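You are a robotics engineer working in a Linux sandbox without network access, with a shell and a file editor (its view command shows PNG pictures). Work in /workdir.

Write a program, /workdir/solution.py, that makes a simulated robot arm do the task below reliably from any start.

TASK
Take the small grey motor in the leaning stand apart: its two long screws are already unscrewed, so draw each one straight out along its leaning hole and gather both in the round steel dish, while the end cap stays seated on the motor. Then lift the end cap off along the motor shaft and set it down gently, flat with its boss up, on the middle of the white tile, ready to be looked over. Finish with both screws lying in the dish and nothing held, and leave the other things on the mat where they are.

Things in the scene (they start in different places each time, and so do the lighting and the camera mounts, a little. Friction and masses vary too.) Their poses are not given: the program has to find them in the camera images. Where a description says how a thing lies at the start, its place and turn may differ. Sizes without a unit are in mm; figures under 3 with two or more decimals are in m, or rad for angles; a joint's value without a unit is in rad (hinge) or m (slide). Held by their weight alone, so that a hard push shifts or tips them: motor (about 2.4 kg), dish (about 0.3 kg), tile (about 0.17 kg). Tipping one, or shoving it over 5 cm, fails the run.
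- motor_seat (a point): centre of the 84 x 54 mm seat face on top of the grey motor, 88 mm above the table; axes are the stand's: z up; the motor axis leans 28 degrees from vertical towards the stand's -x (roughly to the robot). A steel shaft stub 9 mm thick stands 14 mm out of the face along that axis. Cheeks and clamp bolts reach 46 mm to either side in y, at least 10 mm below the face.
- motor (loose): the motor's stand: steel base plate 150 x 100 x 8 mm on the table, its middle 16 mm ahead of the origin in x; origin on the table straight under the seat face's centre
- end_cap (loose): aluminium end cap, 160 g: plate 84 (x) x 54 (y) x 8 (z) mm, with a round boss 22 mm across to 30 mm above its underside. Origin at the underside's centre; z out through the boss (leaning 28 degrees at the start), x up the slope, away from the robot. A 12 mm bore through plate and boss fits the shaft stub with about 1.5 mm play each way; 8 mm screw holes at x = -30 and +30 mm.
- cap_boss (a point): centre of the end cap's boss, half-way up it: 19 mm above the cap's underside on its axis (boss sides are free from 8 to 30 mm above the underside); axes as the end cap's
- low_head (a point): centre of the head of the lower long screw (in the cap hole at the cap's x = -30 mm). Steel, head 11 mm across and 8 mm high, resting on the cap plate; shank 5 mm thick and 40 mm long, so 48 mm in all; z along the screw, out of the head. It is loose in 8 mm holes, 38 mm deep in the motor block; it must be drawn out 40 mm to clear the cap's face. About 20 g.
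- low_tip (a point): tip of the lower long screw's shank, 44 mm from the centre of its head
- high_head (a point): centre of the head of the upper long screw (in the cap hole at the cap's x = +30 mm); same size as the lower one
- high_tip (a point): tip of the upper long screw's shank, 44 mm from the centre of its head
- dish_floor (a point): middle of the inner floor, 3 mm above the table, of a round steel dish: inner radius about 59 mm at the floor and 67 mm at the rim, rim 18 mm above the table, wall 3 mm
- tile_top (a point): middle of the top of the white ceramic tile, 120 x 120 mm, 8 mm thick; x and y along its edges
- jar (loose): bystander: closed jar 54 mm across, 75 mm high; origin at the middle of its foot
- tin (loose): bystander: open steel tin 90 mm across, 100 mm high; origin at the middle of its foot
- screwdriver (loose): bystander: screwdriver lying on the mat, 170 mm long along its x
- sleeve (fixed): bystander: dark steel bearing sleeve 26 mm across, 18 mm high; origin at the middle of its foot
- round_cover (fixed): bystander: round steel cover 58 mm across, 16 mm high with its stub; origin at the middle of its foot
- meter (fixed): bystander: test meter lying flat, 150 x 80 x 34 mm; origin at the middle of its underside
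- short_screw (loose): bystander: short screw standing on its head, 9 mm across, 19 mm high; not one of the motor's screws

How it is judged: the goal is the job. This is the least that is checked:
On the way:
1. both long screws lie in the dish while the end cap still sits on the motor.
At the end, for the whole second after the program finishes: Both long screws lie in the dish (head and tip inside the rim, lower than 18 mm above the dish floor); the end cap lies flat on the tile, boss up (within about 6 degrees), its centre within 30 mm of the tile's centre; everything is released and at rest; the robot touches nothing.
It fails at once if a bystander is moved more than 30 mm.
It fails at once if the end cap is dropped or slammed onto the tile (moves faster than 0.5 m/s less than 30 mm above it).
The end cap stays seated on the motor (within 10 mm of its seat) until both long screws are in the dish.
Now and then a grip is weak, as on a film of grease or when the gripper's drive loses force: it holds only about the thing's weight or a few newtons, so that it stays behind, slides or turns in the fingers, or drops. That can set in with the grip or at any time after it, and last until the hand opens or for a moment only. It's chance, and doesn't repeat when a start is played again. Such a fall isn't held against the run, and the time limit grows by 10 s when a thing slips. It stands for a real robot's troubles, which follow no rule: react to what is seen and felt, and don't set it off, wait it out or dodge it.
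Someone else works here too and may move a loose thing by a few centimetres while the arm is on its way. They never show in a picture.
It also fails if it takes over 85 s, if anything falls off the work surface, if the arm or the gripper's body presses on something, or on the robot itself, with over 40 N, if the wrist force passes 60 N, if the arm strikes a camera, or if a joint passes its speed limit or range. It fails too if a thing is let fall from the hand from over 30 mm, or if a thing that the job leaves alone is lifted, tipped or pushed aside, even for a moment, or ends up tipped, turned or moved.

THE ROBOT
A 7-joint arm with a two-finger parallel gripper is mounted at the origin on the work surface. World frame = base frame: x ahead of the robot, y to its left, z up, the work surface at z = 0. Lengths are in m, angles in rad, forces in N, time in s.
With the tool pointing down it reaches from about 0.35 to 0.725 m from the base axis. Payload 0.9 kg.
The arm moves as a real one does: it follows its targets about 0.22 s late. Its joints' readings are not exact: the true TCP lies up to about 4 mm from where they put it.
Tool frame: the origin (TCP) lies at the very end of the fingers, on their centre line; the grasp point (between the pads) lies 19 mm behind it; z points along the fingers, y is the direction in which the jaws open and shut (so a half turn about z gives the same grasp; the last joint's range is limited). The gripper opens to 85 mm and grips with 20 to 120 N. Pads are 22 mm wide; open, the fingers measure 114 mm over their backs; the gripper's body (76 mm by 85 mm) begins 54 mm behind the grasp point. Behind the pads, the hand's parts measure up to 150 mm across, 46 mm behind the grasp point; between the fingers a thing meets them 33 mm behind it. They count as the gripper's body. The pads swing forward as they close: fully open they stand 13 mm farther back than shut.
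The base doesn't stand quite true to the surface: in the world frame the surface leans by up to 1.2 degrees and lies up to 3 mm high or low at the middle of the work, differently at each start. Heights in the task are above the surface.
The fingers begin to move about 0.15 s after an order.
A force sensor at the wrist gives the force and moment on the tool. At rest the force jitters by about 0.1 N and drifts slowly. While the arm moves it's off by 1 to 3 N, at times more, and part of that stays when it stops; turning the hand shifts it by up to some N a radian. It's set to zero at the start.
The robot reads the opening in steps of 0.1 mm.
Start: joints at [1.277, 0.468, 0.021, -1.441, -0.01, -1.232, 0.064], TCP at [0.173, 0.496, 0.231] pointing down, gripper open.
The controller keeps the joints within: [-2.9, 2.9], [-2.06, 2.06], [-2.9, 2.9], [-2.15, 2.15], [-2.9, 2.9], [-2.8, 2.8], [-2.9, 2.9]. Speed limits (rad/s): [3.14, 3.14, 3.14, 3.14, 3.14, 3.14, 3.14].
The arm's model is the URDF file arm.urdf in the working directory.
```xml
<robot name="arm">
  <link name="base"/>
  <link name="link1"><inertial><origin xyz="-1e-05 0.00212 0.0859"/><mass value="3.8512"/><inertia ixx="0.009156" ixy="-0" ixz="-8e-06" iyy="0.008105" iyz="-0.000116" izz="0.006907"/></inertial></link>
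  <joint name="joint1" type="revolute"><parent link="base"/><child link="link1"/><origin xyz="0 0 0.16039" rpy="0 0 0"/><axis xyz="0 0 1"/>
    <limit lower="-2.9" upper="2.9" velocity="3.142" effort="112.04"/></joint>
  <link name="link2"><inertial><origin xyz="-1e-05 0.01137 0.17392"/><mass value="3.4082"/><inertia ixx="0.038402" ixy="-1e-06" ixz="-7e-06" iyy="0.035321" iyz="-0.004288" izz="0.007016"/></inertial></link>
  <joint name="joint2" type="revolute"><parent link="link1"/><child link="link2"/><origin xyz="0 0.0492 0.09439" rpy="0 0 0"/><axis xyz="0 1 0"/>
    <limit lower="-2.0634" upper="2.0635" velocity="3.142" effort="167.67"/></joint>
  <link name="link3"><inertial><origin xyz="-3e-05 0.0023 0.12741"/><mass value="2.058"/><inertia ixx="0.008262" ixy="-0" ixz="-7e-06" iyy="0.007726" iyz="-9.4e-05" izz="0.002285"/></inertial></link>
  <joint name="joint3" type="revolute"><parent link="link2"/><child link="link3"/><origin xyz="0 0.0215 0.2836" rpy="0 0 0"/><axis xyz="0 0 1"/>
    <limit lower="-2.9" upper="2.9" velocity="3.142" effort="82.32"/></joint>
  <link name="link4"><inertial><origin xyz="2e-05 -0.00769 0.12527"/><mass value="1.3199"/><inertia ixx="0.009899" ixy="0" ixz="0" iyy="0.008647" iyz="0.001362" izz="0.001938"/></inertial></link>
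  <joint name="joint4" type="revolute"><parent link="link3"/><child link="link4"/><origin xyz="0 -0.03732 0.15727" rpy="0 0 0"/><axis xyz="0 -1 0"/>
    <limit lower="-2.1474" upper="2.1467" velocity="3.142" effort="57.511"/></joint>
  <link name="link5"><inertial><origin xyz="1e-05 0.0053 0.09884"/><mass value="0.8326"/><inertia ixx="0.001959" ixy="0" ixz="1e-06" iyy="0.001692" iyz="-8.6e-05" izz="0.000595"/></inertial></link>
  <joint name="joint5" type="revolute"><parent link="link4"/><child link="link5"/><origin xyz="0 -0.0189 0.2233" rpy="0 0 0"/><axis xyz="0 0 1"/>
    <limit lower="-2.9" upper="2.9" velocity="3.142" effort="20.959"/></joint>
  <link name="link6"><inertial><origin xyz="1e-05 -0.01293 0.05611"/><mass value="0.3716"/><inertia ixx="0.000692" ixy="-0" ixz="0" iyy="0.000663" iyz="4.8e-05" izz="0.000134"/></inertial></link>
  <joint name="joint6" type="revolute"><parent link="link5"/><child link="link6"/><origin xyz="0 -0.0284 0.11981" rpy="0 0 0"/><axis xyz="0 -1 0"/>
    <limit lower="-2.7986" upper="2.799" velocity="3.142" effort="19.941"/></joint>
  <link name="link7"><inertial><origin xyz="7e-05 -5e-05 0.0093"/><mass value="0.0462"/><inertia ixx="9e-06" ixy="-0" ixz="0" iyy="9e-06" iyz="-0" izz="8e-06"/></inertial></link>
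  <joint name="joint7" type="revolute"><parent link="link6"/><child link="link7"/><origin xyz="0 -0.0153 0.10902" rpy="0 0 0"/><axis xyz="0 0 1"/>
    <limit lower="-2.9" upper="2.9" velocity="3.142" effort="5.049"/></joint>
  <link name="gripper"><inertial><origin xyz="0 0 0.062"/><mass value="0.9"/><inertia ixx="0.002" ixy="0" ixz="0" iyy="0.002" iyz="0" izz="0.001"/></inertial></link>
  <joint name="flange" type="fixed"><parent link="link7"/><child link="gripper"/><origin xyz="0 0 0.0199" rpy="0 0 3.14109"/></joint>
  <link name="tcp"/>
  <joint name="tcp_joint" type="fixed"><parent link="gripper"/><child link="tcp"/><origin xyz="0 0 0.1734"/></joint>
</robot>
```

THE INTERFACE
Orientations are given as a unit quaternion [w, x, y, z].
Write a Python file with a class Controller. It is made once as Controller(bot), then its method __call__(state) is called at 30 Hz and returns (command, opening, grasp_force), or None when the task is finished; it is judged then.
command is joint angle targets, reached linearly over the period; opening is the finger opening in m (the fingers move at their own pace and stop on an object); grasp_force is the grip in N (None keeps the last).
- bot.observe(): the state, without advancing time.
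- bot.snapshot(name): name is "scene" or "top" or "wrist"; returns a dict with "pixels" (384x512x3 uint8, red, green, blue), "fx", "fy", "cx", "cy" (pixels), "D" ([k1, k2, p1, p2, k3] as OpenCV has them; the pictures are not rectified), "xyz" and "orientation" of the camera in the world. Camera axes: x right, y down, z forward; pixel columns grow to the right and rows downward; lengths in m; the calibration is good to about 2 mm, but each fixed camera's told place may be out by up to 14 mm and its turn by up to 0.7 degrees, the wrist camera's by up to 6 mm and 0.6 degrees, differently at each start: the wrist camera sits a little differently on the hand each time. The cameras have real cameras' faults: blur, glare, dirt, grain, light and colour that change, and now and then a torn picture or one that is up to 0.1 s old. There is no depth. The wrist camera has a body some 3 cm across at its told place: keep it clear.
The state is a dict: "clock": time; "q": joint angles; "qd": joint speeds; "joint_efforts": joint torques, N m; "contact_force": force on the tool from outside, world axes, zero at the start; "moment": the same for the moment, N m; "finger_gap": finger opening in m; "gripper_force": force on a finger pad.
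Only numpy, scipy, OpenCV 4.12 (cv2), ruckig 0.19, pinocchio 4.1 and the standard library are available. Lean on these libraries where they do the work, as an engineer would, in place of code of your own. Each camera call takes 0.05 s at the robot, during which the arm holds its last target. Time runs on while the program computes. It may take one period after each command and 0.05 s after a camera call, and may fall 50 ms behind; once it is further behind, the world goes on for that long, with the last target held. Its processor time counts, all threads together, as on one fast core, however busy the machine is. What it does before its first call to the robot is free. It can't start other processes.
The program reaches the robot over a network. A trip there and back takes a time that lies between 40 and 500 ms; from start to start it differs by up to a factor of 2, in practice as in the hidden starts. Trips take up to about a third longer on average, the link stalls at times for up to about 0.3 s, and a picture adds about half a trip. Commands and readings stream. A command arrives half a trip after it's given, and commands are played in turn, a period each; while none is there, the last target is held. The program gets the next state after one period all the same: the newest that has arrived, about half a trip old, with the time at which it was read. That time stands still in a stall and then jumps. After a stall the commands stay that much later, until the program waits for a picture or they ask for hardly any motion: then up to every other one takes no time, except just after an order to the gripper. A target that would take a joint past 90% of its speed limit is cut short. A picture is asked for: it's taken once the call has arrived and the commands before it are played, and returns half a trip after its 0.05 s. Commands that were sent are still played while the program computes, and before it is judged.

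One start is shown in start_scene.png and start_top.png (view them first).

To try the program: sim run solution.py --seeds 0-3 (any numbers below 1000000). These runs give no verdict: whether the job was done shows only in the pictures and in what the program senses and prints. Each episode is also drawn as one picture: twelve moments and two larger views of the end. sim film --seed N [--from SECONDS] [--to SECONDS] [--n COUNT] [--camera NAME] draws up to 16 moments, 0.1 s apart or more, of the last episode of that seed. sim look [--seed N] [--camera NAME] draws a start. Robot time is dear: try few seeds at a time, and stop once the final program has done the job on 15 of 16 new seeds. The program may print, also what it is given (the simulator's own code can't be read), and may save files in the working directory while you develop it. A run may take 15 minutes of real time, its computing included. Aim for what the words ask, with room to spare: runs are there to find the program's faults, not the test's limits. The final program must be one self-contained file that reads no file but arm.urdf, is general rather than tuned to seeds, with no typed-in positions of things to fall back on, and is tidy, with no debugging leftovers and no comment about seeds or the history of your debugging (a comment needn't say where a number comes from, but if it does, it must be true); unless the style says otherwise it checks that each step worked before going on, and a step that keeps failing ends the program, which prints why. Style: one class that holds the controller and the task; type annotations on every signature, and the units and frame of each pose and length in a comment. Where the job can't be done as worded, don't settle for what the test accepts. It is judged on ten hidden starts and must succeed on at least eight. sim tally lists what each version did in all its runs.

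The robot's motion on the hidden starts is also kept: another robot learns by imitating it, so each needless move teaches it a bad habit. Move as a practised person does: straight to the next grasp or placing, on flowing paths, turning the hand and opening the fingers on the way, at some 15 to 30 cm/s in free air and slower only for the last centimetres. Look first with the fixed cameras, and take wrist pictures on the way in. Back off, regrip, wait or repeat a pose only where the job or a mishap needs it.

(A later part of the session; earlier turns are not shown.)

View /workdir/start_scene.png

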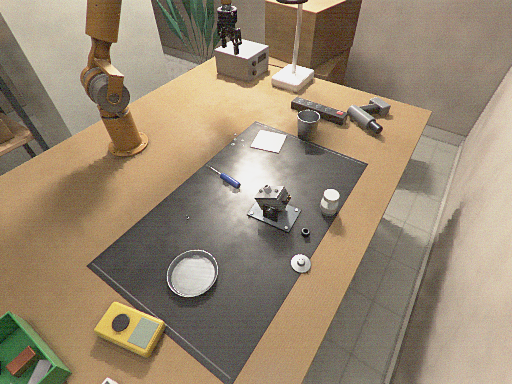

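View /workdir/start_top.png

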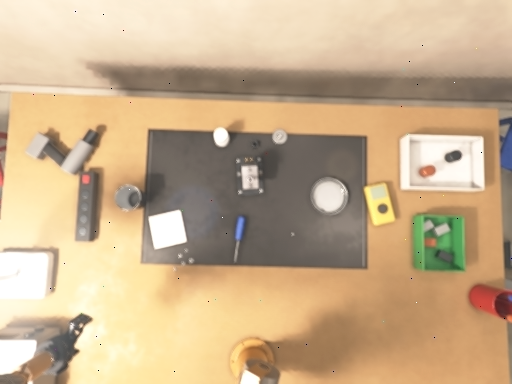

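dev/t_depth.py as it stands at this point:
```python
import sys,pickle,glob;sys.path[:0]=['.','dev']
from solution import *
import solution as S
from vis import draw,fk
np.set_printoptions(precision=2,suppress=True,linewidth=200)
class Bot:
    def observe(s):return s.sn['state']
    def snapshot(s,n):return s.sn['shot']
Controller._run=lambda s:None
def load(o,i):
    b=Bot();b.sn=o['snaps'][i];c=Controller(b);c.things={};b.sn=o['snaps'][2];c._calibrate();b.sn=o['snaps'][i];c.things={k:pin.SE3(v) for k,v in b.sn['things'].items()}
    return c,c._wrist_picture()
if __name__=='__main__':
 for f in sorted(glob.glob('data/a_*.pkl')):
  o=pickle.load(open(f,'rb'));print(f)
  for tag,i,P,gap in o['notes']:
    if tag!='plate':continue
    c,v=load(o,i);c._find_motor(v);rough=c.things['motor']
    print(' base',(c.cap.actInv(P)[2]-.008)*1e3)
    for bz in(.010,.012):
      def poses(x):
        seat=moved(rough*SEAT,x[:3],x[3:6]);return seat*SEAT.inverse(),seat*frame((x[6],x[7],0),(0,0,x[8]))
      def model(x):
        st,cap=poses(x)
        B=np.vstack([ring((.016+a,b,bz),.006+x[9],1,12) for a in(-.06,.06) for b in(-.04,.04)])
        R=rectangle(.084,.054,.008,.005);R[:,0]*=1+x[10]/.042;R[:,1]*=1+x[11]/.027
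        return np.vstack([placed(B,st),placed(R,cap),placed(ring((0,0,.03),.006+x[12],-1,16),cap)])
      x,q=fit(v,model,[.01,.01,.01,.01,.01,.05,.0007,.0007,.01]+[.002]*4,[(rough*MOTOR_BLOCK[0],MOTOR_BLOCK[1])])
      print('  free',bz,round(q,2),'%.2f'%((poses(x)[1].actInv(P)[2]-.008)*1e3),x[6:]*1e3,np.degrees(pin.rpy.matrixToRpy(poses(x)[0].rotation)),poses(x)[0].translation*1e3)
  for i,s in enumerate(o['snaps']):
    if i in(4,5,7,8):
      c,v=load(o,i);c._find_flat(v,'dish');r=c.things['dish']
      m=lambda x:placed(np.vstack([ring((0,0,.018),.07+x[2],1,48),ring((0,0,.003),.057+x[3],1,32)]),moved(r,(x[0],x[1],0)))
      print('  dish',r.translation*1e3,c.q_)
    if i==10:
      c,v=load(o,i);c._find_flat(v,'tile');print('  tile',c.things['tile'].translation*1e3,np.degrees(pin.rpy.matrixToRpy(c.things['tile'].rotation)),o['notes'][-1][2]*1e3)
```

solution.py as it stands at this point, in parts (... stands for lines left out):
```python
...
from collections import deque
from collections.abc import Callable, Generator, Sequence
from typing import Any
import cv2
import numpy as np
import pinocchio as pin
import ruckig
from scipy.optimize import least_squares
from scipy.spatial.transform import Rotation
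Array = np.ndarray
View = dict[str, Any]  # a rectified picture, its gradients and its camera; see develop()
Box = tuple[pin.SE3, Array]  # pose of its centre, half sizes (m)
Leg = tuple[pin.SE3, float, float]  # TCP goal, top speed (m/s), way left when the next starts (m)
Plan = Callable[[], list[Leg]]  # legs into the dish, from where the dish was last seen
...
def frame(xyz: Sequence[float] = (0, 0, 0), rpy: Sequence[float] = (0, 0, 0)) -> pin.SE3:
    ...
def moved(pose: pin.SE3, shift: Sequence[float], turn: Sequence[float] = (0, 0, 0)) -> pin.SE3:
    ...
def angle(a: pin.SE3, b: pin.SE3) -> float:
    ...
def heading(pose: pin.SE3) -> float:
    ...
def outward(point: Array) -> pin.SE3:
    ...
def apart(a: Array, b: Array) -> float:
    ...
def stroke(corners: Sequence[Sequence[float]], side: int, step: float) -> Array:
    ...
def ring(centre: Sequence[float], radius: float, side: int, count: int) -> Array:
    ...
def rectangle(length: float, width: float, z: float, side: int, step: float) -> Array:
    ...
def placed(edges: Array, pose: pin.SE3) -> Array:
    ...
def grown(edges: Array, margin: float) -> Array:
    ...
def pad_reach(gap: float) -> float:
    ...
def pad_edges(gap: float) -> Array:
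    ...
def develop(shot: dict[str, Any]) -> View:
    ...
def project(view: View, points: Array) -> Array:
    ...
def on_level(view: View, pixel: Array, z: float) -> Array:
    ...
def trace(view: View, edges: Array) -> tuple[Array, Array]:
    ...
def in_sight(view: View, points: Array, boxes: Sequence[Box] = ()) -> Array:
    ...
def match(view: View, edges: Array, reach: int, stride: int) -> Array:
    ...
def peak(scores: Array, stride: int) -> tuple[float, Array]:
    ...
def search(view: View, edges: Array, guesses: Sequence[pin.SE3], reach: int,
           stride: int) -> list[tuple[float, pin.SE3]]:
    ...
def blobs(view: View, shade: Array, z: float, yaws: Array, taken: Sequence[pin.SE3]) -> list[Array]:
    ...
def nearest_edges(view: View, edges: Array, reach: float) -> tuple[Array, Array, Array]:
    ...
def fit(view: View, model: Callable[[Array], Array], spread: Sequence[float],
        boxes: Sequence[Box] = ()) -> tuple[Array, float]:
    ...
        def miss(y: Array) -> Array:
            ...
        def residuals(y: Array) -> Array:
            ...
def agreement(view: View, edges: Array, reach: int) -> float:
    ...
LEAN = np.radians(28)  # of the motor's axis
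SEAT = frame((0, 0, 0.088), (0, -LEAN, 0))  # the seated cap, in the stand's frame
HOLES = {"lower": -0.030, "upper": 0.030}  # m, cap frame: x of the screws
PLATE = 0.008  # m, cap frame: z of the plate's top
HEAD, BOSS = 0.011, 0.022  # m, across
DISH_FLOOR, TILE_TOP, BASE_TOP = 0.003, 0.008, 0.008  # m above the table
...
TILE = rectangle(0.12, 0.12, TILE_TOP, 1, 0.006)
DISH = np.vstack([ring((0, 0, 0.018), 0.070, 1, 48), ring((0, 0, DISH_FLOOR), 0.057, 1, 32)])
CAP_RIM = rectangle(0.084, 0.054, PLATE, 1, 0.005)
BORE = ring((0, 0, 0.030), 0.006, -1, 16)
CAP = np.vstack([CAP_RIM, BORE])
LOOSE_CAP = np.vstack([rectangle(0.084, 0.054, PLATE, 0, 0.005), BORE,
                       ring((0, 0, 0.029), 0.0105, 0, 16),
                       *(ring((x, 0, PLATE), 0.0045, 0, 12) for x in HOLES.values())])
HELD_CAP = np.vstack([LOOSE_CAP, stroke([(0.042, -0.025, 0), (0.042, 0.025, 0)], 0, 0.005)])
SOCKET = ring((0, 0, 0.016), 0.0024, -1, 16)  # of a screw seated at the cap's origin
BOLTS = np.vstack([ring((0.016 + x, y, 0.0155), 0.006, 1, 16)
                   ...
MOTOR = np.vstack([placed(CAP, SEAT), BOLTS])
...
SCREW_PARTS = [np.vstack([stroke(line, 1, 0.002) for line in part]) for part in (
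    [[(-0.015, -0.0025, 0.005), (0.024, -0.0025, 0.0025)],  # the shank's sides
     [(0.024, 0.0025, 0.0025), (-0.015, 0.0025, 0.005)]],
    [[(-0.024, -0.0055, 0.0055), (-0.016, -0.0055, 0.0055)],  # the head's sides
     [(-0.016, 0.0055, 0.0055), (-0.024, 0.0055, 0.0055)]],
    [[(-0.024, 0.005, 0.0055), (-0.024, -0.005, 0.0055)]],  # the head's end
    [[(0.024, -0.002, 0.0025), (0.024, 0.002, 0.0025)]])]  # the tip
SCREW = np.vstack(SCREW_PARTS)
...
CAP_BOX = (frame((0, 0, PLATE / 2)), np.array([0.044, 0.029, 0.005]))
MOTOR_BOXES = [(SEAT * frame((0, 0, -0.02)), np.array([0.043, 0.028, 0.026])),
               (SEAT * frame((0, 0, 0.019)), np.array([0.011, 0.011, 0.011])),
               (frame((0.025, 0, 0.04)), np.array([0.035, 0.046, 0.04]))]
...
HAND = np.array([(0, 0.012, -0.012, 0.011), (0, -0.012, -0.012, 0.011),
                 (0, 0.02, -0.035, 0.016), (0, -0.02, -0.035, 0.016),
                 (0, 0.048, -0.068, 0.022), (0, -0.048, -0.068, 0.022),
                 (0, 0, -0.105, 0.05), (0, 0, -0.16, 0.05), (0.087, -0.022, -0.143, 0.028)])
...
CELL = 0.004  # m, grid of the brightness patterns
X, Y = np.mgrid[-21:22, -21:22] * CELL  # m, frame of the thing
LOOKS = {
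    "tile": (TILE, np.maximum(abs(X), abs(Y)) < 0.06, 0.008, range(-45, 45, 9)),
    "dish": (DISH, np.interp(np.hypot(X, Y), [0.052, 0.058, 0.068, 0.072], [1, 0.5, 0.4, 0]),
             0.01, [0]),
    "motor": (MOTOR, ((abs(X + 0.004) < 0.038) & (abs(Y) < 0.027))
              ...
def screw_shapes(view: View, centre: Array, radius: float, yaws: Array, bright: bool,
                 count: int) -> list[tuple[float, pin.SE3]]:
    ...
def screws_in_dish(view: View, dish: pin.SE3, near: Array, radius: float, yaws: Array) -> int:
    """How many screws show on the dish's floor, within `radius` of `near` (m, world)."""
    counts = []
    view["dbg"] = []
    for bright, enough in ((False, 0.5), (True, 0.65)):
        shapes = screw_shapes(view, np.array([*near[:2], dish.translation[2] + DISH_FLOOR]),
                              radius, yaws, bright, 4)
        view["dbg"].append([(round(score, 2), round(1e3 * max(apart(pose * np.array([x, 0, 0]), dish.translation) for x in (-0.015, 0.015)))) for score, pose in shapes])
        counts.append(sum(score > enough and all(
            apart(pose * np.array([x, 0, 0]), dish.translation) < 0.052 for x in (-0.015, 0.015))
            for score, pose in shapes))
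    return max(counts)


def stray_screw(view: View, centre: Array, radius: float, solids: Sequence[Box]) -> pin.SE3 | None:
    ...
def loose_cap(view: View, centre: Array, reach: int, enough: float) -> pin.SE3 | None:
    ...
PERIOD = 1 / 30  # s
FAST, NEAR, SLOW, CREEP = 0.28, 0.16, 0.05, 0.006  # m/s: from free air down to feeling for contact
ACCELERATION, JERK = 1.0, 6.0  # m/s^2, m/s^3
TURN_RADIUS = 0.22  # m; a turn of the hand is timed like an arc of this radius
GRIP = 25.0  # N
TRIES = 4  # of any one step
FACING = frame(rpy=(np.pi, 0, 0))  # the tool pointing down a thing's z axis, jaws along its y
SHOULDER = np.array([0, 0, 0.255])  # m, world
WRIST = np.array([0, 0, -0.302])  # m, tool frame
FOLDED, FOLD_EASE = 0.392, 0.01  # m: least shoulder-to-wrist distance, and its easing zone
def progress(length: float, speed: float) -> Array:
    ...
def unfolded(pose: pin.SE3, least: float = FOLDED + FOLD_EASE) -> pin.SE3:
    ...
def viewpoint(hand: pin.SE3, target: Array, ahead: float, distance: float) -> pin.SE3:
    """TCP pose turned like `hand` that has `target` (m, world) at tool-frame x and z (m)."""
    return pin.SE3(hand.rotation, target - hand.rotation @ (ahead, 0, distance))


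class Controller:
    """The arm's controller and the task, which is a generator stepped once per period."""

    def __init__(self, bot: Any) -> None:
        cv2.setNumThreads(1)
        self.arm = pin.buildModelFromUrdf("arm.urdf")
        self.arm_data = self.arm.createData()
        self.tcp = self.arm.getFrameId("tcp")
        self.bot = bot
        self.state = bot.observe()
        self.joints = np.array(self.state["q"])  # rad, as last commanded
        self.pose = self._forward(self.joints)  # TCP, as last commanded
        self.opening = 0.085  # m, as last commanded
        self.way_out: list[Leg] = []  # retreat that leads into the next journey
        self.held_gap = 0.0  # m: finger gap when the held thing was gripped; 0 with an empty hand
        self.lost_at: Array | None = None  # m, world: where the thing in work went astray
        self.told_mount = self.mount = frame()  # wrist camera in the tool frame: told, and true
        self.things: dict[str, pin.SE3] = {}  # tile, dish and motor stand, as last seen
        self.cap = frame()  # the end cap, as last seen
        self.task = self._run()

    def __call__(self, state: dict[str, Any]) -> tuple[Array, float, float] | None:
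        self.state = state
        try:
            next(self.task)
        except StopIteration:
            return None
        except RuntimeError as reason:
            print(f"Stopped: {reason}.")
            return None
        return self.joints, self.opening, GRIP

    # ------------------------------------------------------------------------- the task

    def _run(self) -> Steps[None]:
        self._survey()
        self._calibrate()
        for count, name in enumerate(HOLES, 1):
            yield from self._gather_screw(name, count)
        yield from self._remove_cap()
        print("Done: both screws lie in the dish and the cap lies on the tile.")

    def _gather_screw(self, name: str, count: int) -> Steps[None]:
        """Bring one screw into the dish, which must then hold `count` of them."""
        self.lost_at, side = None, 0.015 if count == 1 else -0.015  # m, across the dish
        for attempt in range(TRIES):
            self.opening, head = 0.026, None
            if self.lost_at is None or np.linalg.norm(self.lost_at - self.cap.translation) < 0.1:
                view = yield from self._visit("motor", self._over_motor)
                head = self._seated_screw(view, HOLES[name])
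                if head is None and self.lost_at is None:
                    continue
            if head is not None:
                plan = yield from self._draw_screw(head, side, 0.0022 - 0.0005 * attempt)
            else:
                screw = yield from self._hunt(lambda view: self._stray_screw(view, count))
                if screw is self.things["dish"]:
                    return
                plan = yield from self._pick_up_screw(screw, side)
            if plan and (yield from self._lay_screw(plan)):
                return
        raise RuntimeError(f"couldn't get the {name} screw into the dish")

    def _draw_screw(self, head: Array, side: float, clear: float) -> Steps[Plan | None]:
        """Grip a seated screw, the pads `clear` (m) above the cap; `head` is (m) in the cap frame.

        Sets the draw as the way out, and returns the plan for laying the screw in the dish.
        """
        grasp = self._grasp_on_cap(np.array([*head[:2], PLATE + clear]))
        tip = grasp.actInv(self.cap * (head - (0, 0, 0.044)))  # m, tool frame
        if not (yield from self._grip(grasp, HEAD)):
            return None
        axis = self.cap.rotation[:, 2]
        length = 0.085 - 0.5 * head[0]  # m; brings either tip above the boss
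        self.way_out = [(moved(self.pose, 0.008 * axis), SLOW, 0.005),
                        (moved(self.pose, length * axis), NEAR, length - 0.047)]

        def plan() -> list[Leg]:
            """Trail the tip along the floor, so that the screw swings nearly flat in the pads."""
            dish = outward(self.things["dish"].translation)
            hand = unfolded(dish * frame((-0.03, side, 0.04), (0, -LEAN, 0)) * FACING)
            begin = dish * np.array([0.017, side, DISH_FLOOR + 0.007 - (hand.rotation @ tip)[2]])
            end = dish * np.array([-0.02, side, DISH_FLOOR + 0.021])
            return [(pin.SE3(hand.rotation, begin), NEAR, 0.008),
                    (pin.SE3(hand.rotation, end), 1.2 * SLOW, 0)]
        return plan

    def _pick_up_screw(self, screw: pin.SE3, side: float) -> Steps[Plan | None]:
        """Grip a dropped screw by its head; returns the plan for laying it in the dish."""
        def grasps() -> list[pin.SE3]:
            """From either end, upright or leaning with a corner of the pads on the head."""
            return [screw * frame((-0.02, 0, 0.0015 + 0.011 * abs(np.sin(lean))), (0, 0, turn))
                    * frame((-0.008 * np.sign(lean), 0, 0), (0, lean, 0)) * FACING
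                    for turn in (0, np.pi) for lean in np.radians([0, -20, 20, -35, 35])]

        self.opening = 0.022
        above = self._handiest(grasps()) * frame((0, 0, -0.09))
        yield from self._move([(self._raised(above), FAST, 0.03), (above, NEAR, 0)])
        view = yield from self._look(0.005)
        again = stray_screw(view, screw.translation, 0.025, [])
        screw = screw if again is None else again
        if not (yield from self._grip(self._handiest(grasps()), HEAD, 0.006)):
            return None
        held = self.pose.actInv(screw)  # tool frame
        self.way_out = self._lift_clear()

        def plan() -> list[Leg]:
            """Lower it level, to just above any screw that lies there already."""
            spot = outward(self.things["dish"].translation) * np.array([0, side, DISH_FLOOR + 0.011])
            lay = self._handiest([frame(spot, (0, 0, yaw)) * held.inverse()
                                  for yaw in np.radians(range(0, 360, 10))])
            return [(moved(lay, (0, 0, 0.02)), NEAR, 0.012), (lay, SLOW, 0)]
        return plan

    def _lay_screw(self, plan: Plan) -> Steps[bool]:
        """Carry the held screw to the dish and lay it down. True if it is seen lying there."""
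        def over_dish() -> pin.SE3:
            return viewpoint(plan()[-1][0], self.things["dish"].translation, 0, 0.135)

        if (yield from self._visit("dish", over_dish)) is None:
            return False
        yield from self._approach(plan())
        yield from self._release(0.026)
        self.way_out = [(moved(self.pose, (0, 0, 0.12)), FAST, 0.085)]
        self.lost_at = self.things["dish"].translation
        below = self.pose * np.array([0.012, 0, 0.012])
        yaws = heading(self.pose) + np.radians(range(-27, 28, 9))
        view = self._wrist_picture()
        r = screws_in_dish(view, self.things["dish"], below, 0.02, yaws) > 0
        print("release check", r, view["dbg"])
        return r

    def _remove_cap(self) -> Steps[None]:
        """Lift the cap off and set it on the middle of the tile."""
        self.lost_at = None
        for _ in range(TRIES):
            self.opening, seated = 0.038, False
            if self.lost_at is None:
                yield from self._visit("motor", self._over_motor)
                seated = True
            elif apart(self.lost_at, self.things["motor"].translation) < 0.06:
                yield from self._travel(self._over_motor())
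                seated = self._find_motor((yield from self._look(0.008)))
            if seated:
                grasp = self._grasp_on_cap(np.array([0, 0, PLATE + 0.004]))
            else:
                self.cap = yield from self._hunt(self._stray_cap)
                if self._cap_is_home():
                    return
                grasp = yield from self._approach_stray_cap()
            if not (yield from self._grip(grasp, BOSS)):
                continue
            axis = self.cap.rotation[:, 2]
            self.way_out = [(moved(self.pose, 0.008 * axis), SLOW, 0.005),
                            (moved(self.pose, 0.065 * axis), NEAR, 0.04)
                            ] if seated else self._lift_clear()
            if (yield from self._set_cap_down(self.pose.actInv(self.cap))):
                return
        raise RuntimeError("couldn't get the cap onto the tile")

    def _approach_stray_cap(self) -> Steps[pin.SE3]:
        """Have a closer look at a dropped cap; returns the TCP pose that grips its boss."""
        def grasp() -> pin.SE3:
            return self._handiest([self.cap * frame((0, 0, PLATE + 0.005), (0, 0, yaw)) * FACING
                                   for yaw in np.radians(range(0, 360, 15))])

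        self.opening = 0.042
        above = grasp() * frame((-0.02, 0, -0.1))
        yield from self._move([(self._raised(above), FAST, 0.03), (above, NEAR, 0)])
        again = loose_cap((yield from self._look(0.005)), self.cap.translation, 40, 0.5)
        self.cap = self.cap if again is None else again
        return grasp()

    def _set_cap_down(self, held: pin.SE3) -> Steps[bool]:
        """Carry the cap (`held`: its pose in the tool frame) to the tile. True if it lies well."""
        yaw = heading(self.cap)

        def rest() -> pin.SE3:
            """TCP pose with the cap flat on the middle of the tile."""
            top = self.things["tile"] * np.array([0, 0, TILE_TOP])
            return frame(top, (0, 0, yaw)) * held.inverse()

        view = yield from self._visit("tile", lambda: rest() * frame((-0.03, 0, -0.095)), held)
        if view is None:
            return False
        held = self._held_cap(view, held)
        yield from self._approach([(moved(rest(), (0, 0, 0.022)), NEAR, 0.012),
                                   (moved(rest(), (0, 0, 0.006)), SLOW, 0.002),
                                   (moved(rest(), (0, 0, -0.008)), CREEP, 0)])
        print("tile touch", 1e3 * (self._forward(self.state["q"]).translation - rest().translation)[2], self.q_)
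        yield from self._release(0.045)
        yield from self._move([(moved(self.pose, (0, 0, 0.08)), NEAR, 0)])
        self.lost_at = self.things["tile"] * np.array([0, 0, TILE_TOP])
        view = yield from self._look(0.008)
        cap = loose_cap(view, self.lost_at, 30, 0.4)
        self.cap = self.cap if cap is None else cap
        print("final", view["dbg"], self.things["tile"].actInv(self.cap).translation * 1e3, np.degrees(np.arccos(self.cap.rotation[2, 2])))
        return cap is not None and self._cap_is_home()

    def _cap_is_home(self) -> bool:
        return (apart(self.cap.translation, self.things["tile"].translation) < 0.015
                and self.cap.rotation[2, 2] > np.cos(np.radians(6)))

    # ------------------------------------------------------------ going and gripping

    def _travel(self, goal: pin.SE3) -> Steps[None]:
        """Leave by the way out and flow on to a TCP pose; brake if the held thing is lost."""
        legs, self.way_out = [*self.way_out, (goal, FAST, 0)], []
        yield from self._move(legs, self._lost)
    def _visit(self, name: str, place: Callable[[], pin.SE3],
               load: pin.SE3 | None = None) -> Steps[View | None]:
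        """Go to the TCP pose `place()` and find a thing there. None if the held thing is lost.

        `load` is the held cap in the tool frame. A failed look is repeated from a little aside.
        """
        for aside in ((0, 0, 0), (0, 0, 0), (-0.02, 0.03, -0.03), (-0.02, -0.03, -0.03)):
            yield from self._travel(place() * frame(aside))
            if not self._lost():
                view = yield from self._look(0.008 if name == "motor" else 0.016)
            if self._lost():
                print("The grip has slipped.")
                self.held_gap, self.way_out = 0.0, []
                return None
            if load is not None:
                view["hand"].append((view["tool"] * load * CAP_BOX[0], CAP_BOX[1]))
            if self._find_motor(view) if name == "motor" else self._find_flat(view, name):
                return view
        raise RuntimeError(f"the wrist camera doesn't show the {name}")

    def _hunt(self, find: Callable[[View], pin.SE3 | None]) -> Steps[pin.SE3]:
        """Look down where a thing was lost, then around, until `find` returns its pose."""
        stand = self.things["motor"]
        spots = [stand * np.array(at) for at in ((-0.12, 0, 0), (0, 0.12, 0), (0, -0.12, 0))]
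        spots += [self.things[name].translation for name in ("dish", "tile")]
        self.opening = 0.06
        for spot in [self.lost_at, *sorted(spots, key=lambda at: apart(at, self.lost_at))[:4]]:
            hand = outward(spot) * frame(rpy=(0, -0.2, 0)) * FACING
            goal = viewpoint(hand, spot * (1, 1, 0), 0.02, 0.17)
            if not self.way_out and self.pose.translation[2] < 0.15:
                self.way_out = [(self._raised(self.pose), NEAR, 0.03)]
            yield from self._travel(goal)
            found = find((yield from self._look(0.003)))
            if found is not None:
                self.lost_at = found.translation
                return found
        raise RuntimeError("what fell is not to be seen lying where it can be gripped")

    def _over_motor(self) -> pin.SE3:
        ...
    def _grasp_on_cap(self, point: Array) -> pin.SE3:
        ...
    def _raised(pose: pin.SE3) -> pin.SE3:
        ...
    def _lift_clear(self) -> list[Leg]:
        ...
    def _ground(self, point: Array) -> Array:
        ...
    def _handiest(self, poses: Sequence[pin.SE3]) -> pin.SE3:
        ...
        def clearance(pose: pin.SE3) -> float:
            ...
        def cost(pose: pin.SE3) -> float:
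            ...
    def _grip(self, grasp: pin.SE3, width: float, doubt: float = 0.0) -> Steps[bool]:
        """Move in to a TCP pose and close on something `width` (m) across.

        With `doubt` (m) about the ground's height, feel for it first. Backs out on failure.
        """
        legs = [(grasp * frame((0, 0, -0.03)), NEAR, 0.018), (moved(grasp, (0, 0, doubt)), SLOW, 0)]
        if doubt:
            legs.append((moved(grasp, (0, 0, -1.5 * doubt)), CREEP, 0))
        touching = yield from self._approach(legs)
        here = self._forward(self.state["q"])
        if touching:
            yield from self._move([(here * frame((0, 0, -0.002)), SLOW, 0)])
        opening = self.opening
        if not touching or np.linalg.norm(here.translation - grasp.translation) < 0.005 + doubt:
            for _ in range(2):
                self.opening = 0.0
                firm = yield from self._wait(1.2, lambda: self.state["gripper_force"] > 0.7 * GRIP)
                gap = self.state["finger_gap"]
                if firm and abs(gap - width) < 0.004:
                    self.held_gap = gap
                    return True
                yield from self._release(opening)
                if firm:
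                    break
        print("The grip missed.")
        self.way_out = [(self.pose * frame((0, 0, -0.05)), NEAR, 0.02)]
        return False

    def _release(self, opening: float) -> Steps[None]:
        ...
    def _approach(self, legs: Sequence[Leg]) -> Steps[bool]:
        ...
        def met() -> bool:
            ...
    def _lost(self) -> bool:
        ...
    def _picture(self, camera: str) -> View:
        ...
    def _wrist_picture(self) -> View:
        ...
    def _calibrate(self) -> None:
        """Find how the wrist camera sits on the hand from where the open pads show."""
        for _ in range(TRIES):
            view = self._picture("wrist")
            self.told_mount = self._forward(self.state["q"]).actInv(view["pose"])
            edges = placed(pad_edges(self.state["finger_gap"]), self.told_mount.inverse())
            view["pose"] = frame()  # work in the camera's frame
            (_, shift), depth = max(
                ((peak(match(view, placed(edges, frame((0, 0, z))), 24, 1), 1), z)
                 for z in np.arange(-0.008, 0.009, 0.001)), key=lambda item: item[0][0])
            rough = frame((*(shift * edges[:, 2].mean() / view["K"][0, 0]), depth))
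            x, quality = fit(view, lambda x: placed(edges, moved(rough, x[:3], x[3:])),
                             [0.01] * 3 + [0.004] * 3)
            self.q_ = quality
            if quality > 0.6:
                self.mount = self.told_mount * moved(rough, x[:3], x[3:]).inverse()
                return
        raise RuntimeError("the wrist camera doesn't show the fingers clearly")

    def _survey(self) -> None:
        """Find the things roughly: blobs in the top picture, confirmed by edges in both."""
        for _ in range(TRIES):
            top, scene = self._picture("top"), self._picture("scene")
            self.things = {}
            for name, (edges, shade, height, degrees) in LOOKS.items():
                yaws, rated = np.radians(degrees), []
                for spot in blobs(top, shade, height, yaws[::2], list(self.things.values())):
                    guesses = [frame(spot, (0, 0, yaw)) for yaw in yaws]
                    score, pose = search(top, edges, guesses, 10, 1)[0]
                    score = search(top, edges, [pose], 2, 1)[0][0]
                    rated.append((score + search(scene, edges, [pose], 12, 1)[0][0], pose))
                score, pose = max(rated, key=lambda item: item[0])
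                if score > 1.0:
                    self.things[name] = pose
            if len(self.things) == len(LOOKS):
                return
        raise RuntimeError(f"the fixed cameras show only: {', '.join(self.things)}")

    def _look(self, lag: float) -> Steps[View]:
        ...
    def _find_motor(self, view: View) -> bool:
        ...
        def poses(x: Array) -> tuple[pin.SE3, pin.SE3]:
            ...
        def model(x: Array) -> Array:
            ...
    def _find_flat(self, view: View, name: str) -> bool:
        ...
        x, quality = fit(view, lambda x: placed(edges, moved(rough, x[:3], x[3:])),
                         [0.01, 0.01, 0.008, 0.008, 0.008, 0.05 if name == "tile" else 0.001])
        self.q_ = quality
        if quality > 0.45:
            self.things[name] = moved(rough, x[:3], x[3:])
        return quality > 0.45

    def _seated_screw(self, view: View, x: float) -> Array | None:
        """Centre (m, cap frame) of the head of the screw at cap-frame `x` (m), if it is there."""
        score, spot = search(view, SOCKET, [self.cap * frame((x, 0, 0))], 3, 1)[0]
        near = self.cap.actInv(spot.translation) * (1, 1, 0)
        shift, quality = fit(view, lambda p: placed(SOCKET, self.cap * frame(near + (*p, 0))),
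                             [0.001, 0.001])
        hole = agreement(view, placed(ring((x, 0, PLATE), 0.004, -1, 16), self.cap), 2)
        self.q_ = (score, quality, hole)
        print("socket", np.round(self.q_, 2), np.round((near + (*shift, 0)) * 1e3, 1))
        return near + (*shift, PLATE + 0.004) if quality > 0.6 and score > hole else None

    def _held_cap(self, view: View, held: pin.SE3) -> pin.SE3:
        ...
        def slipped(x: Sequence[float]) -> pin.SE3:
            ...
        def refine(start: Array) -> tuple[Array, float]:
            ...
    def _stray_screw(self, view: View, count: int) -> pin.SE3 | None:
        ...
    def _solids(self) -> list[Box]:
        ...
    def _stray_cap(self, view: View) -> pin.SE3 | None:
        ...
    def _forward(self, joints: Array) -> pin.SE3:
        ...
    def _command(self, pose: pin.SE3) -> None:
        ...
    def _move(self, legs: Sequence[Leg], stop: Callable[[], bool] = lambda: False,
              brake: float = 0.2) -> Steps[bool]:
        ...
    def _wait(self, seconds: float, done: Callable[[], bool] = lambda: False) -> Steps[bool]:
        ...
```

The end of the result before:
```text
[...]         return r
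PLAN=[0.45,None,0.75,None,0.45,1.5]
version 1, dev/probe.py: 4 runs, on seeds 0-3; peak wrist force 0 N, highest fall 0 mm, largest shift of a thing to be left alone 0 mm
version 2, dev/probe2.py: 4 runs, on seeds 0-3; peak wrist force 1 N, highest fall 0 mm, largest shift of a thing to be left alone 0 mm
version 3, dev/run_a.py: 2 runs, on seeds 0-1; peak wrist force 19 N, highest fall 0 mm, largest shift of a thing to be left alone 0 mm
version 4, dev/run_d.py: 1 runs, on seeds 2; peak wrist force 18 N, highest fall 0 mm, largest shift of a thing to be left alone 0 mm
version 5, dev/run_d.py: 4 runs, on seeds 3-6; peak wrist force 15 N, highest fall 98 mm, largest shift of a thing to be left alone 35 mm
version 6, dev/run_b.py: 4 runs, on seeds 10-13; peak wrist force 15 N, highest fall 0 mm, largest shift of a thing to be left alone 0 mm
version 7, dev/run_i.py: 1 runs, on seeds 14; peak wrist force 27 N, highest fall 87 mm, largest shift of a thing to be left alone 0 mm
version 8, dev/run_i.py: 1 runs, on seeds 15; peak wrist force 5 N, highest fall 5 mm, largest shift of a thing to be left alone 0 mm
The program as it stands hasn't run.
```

```bash
cd /workdir && cp solution.py dev/v6.py && cat > /tmp/edit1.py <<'EOF'
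import re
s=open('solution.py').read()
def rep(a,b):
    global s
    assert s.count(a)==1,(s.count(a),a)
    s=s.replace(a,b)
def between(a,b,new):
    global s
    i=s.index(a);j=s.index(b,i)
    s=s[:i]+new+s[j:]

# debug leftovers
rep('''    counts = []
    view["dbg"] = []
''','''    counts = []
''')
s=re.sub(r'\n *view\["dbg"\][^\n]*','',s)
s=re.sub(r'\n *self\.q_ = [^\n]*','',s)
s=re.sub(r'\n *print\("(socket|tile touch|final)"[^\n]*','',s)

between('    def _run(self)','    def _draw_screw','''    def _run(self) -> Steps[None]:
        """The whole job, from the first look to the last."""
        self._survey()
        self._calibrate()
        for count, name in enumerate(HOLES, 1):
            yield from self._gather_screw(name, count)
        yield from self._check_holes()
        yield from self._remove_cap()
        print("Done: both screws lie in the dish and the cap lies on the tile.")

    def _gather_screw(self, name: str, count: int) -> Steps[None]:
        """Bring one screw into the dish, which must then hold `count` of them."""
        def find(view: View) -> pin.SE3 | None:
            return self._stray_screw(view, count)

        self.lost_at, side = None, 0.015 if count == 1 else -0.015  # m, across the dish
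        for attempt in range(TRIES):
            at_motor, head = self._lost_at_motor(), None
            screw = None if at_motor else (yield from self._hunt(find))
            if screw is None:
                self.opening = 0.026
                head = self._seated_screw((yield from self._visit("motor", self._over_motor)), name)
                if head is None and self.lost_at is None:  # not yet moved, so it must be there
                    head = np.array([HOLES[name], 0, PLATE + 0.004])
                if head is None and at_motor:
                    screw = yield from self._hunt(find)
            if screw is self.things["dish"]:
                return
            if screw is not None:
                plan = yield from self._pick_up_screw(screw, side)
            elif head is not None:
                plan = yield from self._draw_screw(head, side, 0.0022 - 0.0005 * attempt)
            else:
                raise RuntimeError(f"the {name} screw fell and doesn't show where it can be gripped")
            if plan and (yield from self._carry_screw(plan)):
                if (yield from self._let_screw_go(side)):
                    return
                count = 1  # it was let go inside the dish, where two side by side can show as one
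        raise RuntimeError(f"couldn't get the {name} screw into the dish")

''')

between('    def _lay_screw(','    def _approach_stray_cap','''    def _carry_screw(self, plan: Plan) -> Steps[bool]:
        """Carry the held screw down into the dish. False if it is lost on the way."""
        def over_dish() -> pin.SE3:
            return viewpoint(plan()[-1][0], self.things["dish"].translation, 0, 0.135)

        return (yield from self._bring("dish", over_dish, lambda _: plan()))

    def _let_screw_go(self, side: float) -> Steps[bool]:
        """Open the hand. True if a screw then shows `side` (m) from the middle of the dish."""
        yield from self._release(0.026)
        dish = self.things["dish"]
        self.way_out = [(moved(self.pose, (0, 0, 0.12)), FAST, 0.085)]
        self.lost_at = outward(dish.translation) * np.array([0, side, 0])
        yaws = heading(self.pose) + np.radians([*range(-27, 28, 9), *range(153, 208, 9)])
        return screws_in_dish(self._wrist_picture(), dish, self.lost_at, 0.02, yaws) > 0

    def _check_holes(self) -> Steps[None]:
        """On the way in to the cap, make sure that no screw is left in it."""
        for _ in range(TRIES):
            self.opening = 0.038
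            view = yield from self._visit("motor", self._over_motor)
            left = [name for name in HOLES if self._seated_screw(view, name) is not None]
            if not left:
                return
            yield from self._gather_screw(left[0], 3 - len(left))
        raise RuntimeError("a screw still shows in the cap")

    def _remove_cap(self) -> Steps[None]:
        """Lift the cap off and set it on the middle of the tile."""
        self.lost_at, seated = None, True
        for attempt in range(TRIES):
            if attempt:
                seated = yield from self._find_cap_again()
            if self._cap_is_home():
                return
            if seated:
                grasp = self._grasp_on_cap(np.array([0, 0, PLATE + 0.004]))
            else:
                grasp = yield from self._approach_stray_cap()
            if not (yield from self._grip(grasp, BOSS)):
                continue
            axis = self.cap.rotation[:, 2]
            self.way_out = [(moved(self.pose, 0.008 * axis), SLOW, 0.005),
                            (moved(self.pose, 0.065 * axis), NEAR, 0.04)
                            ] if seated else self._lift_clear()
            if (yield from self._set_cap_down(self.pose.actInv(self.cap))):
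                return
        raise RuntimeError("couldn't get the cap onto the tile")

    def _find_cap_again(self) -> Steps[bool]:
        """Update the cap's pose after a mishap. True if it still sits on the motor."""
        at_motor = self._lost_at_motor()
        cap = None if at_motor else (yield from self._hunt(self._stray_cap))
        if cap is None:
            self.opening = 0.038
            yield from self._travel(self._over_motor())
            for _ in range(2):
                if self._find_motor((yield from self._look(0.008))):
                    return True
            cap = (yield from self._hunt(self._stray_cap)) if at_motor else None
        if cap is None:
            raise RuntimeError("the cap shows neither on the motor nor lying boss up")
        self.cap = cap
        return False

''')

between('        view = yield from self._visit("tile"','    # ------------------------------------------------------------ going','''        def descent(view: View) -> list[Leg]:
            """Allow for any slip in the pads, and feel for the tile over the last few mm."""
            nonlocal held
            held = self._held_cap(view, held)
            return [(moved(rest(), (0, 0, 0.022)), NEAR, 0.012),
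                    (moved(rest(), (0, 0, 0.006)), SLOW, 0.002),
                    (moved(rest(), (0, 0, -0.008)), CREEP, 0)]

        if not (yield from self._bring("tile", lambda: rest() * frame((-0.03, 0, -0.095)),
                                       descent, held)):
            return False
        yield from self._release(0.045)
        yield from self._move([(moved(self.pose, (0, 0, 0.08)), NEAR, 0)])
        self.lost_at = self.things["tile"] * np.array([0, 0, TILE_TOP])
        for _ in range(2):
            cap = loose_cap((yield from self._look(0.008)), self.lost_at, 30, 0.4)
            if cap is not None:
                self.cap = cap
                return self._cap_is_home()
        return False

    def _cap_is_home(self) -> bool:
        """Whether the cap was last seen on the middle of the tile."""
        return apart(self.cap.translation, self.things["tile"].translation) < 0.015

''')

between('            if self._lost():\n                print("The grip has','            if load is not None','''            if self._lost():
                return None
''')
rep('''    def _hunt(self, find: Callable[[View], pin.SE3 | None]) -> Steps[pin.SE3]:
        """Look down where a thing was lost, then around, until `find` returns its pose."""
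        stand = self.things["motor"]
''','''    def _bring(self, name: str, place: Callable[[], pin.SE3], descent: Callable[[View], list[Leg]],
               load: pin.SE3 | None = None) -> Steps[bool]:
        """Visit the dish or the tile and lower the held thing there. False if it is lost first.

        Meeting something too high up to let go sends the hand back for another look.
        """
        for _ in range(TRIES):
            view = yield from self._visit(name, place, load)
            if view is not None:
                legs = descent(view)
                stopped = yield from self._approach(legs)
                height = self._forward(self.state["q"]).translation[2] - legs[-1][0].translation[2]
                if not stopped or height < 0.028:
                    return True
            if self._lost():
                print("The grip has slipped.")
                self.held_gap, self.way_out = 0.0, []
                return False
        raise RuntimeError(f"something is in the way above the {name}")

    def _lost_at_motor(self) -> bool:
        """Whether the thing in work has not left the motor, or may have fallen back on it."""
        return self.lost_at is None or np.linalg.norm(
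            self.lost_at - (self.things["motor"] * SEAT).translation) < 0.15

    def _hunt(self, find: Callable[[View], pin.SE3 | None]) -> Steps[pin.SE3 | None]:
        """Look down where a thing was lost, then around, until `find` returns its pose."""
        stand = self.things["motor"]
        if self.lost_at is None:
            self.lost_at = stand.translation
''')
rep('''        raise RuntimeError("what fell is not to be seen lying where it can be gripped")
''','''        return None
''')
rep('''            yield from self._move([(here * frame((0, 0, -0.002)), SLOW, 0)])
''','''            yield from self._move([(here * frame((0, 0, -0.002)), SLOW, 0)])
            yield from self._wait(0.15)
''')
rep('''        """Find how the wrist camera sits on the hand from where the open pads show."""
        for _ in range(TRIES):''','''        """Find how the wrist camera sits on the hand from where the open pads show."""
        for enough in np.linspace(0.72, 0.45, TRIES):''')
rep('''            if quality > 0.6:
                self.mount''','''            if quality > enough:
                self.mount''')
rep('''confirmed by edges in both."""
        for _ in range(TRIES):''','''confirmed by edges in both."""
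        for enough in np.linspace(1.1, 0.8, TRIES):''')
rep('if score > 1.0:','if score > enough:')
rep('''    def _seated_screw(self, view: View, x: float) -> Array | None:
        """Centre (m, cap frame) of the head of the screw at cap-frame `x` (m), if it is there."""
        score, spot = search(view, SOCKET, [self.cap * frame((x, 0, 0))], 3, 1)[0]
''','''    def _seated_screw(self, view: View, name: str) -> Array | None:
        """Centre (m, cap frame) of a screw's head, if its socket shows and not the empty hole."""
        x = HOLES[name]
        _, spot = search(view, SOCKET, [self.cap * frame((x, 0, 0))], 3, 1)[0]
''')
rep('if quality > 0.6 and score > hole else None','if quality > 0.6 and hole < 0.8 else None')
open('solution.py','w').write(s)
EOF
python3 /tmp/edit1.py && python3 -c "import solution" && cat dev/t_depth.py | head -40; ls data
```

```text
import sys,pickle,glob;sys.path[:0]=['.','dev']
from solution import *
import solution as S
from vis import draw,fk
np.set_printoptions(precision=2,suppress=True,linewidth=200)
class Bot:
    def observe(s):return s.sn['state']
    def snapshot(s,n):return s.sn['shot']
Controller._run=lambda s:None
def load(o,i):
    b=Bot();b.sn=o['snaps'][i];c=Controller(b);c.things={};b.sn=o['snaps'][2];c._calibrate();b.sn=o['snaps'][i];c.things={k:pin.SE3(v) for k,v in b.sn['things'].items()}
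    return c,c._wrist_picture()
if __name__=='__main__':
 for f in sorted(glob.glob('data/a_*.pkl')):
  o=pickle.load(open(f,'rb'));print(f)
  for tag,i,P,gap in o['notes']:
    if tag!='plate':continue
    c,v=load(o,i);c._find_motor(v);rough=c.things['motor']
    print(' base',(c.cap.actInv(P)[2]-.008)*1e3)
    for bz in(.010,.012):
      def poses(x):
        seat=moved(rough*SEAT,x[:3],x[3:6]);return seat*SEAT.inverse(),seat*frame((x[6],x[7],0),(0,0,x[8]))
      def model(x):
        st,cap=poses(x)
        B=np.vstack([ring((.016+a,b,bz),.006+x[9],1,12) for a in(-.06,.06) for b in(-.04,.04)])
        R=rectangle(.084,.054,.008,.005);R[:,0]*=1+x[10]/.042;R[:,1]*=1+x[11]/.027
        return np.vstack([placed(B,st),placed(R,cap),placed(ring((0,0,.03),.006+x[12],-1,16),cap)])
      x,q=fit(v,model,[.01,.01,.01,.01,.01,.05,.0007,.0007,.01]+[.002]*4,[(rough*MOTOR_BLOCK[0],MOTOR_BLOCK[1])])
      print('  free',bz,round(q,2),'%.2f'%((poses(x)[1].actInv(P)[2]-.008)*1e3),x[6:]*1e3,np.degrees(pin.rpy.matrixToRpy(poses(x)[0].rotation)),poses(x)[0].translation*1e3)
  for i,s in enumerate(o['snaps']):
    if i in(4,5,7,8):
      c,v=load(o,i);c._find_flat(v,'dish');r=c.things['dish']
      m=lambda x:placed(np.vstack([ring((0,0,.018),.07+x[2],1,48),ring((0,0,.003),.057+x[3],1,32)]),moved(r,(x[0],x[1],0)))
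      print('  dish',r.translation*1e3,c.q_)
    if i==10:
      c,v=load(o,i);c._find_flat(v,'tile');print('  tile',c.things['tile'].translation*1e3,np.degrees(pin.rpy.matrixToRpy(c.things['tile'].rotation)),o['notes'][-1][2]*1e3)
a_0.5168_0.0093.pkl
a_0.5239_-0.0194.pkl
b_0.4931_0.0053.pkl
b_0.4993_0.0248.pkl
b_0.5491_-0.0016.pkl
b_0.5548_-0.0187.pkl
d_0.5017_-0.0025.pkl
d_0.5101_0.0036.pkl
d_0.5107_-0.0041.pkl
d_0.5135_-0.0019.pkl
d_0.5516_-0.0112.pkl
i_0.5076_-0.0110.pkl
i_0.5187_0.0213.pkl
looks.pkl
p2_0.5017.pkl
p2_0.5101.pkl
p2_0.5168.pkl
p2_0.5239.pkl
probe_1799213310307612334.pkl
probe_1799213310531987830.pkl
probe_1799213310671309082.pkl
probe_1799213310901143718.pkl
```

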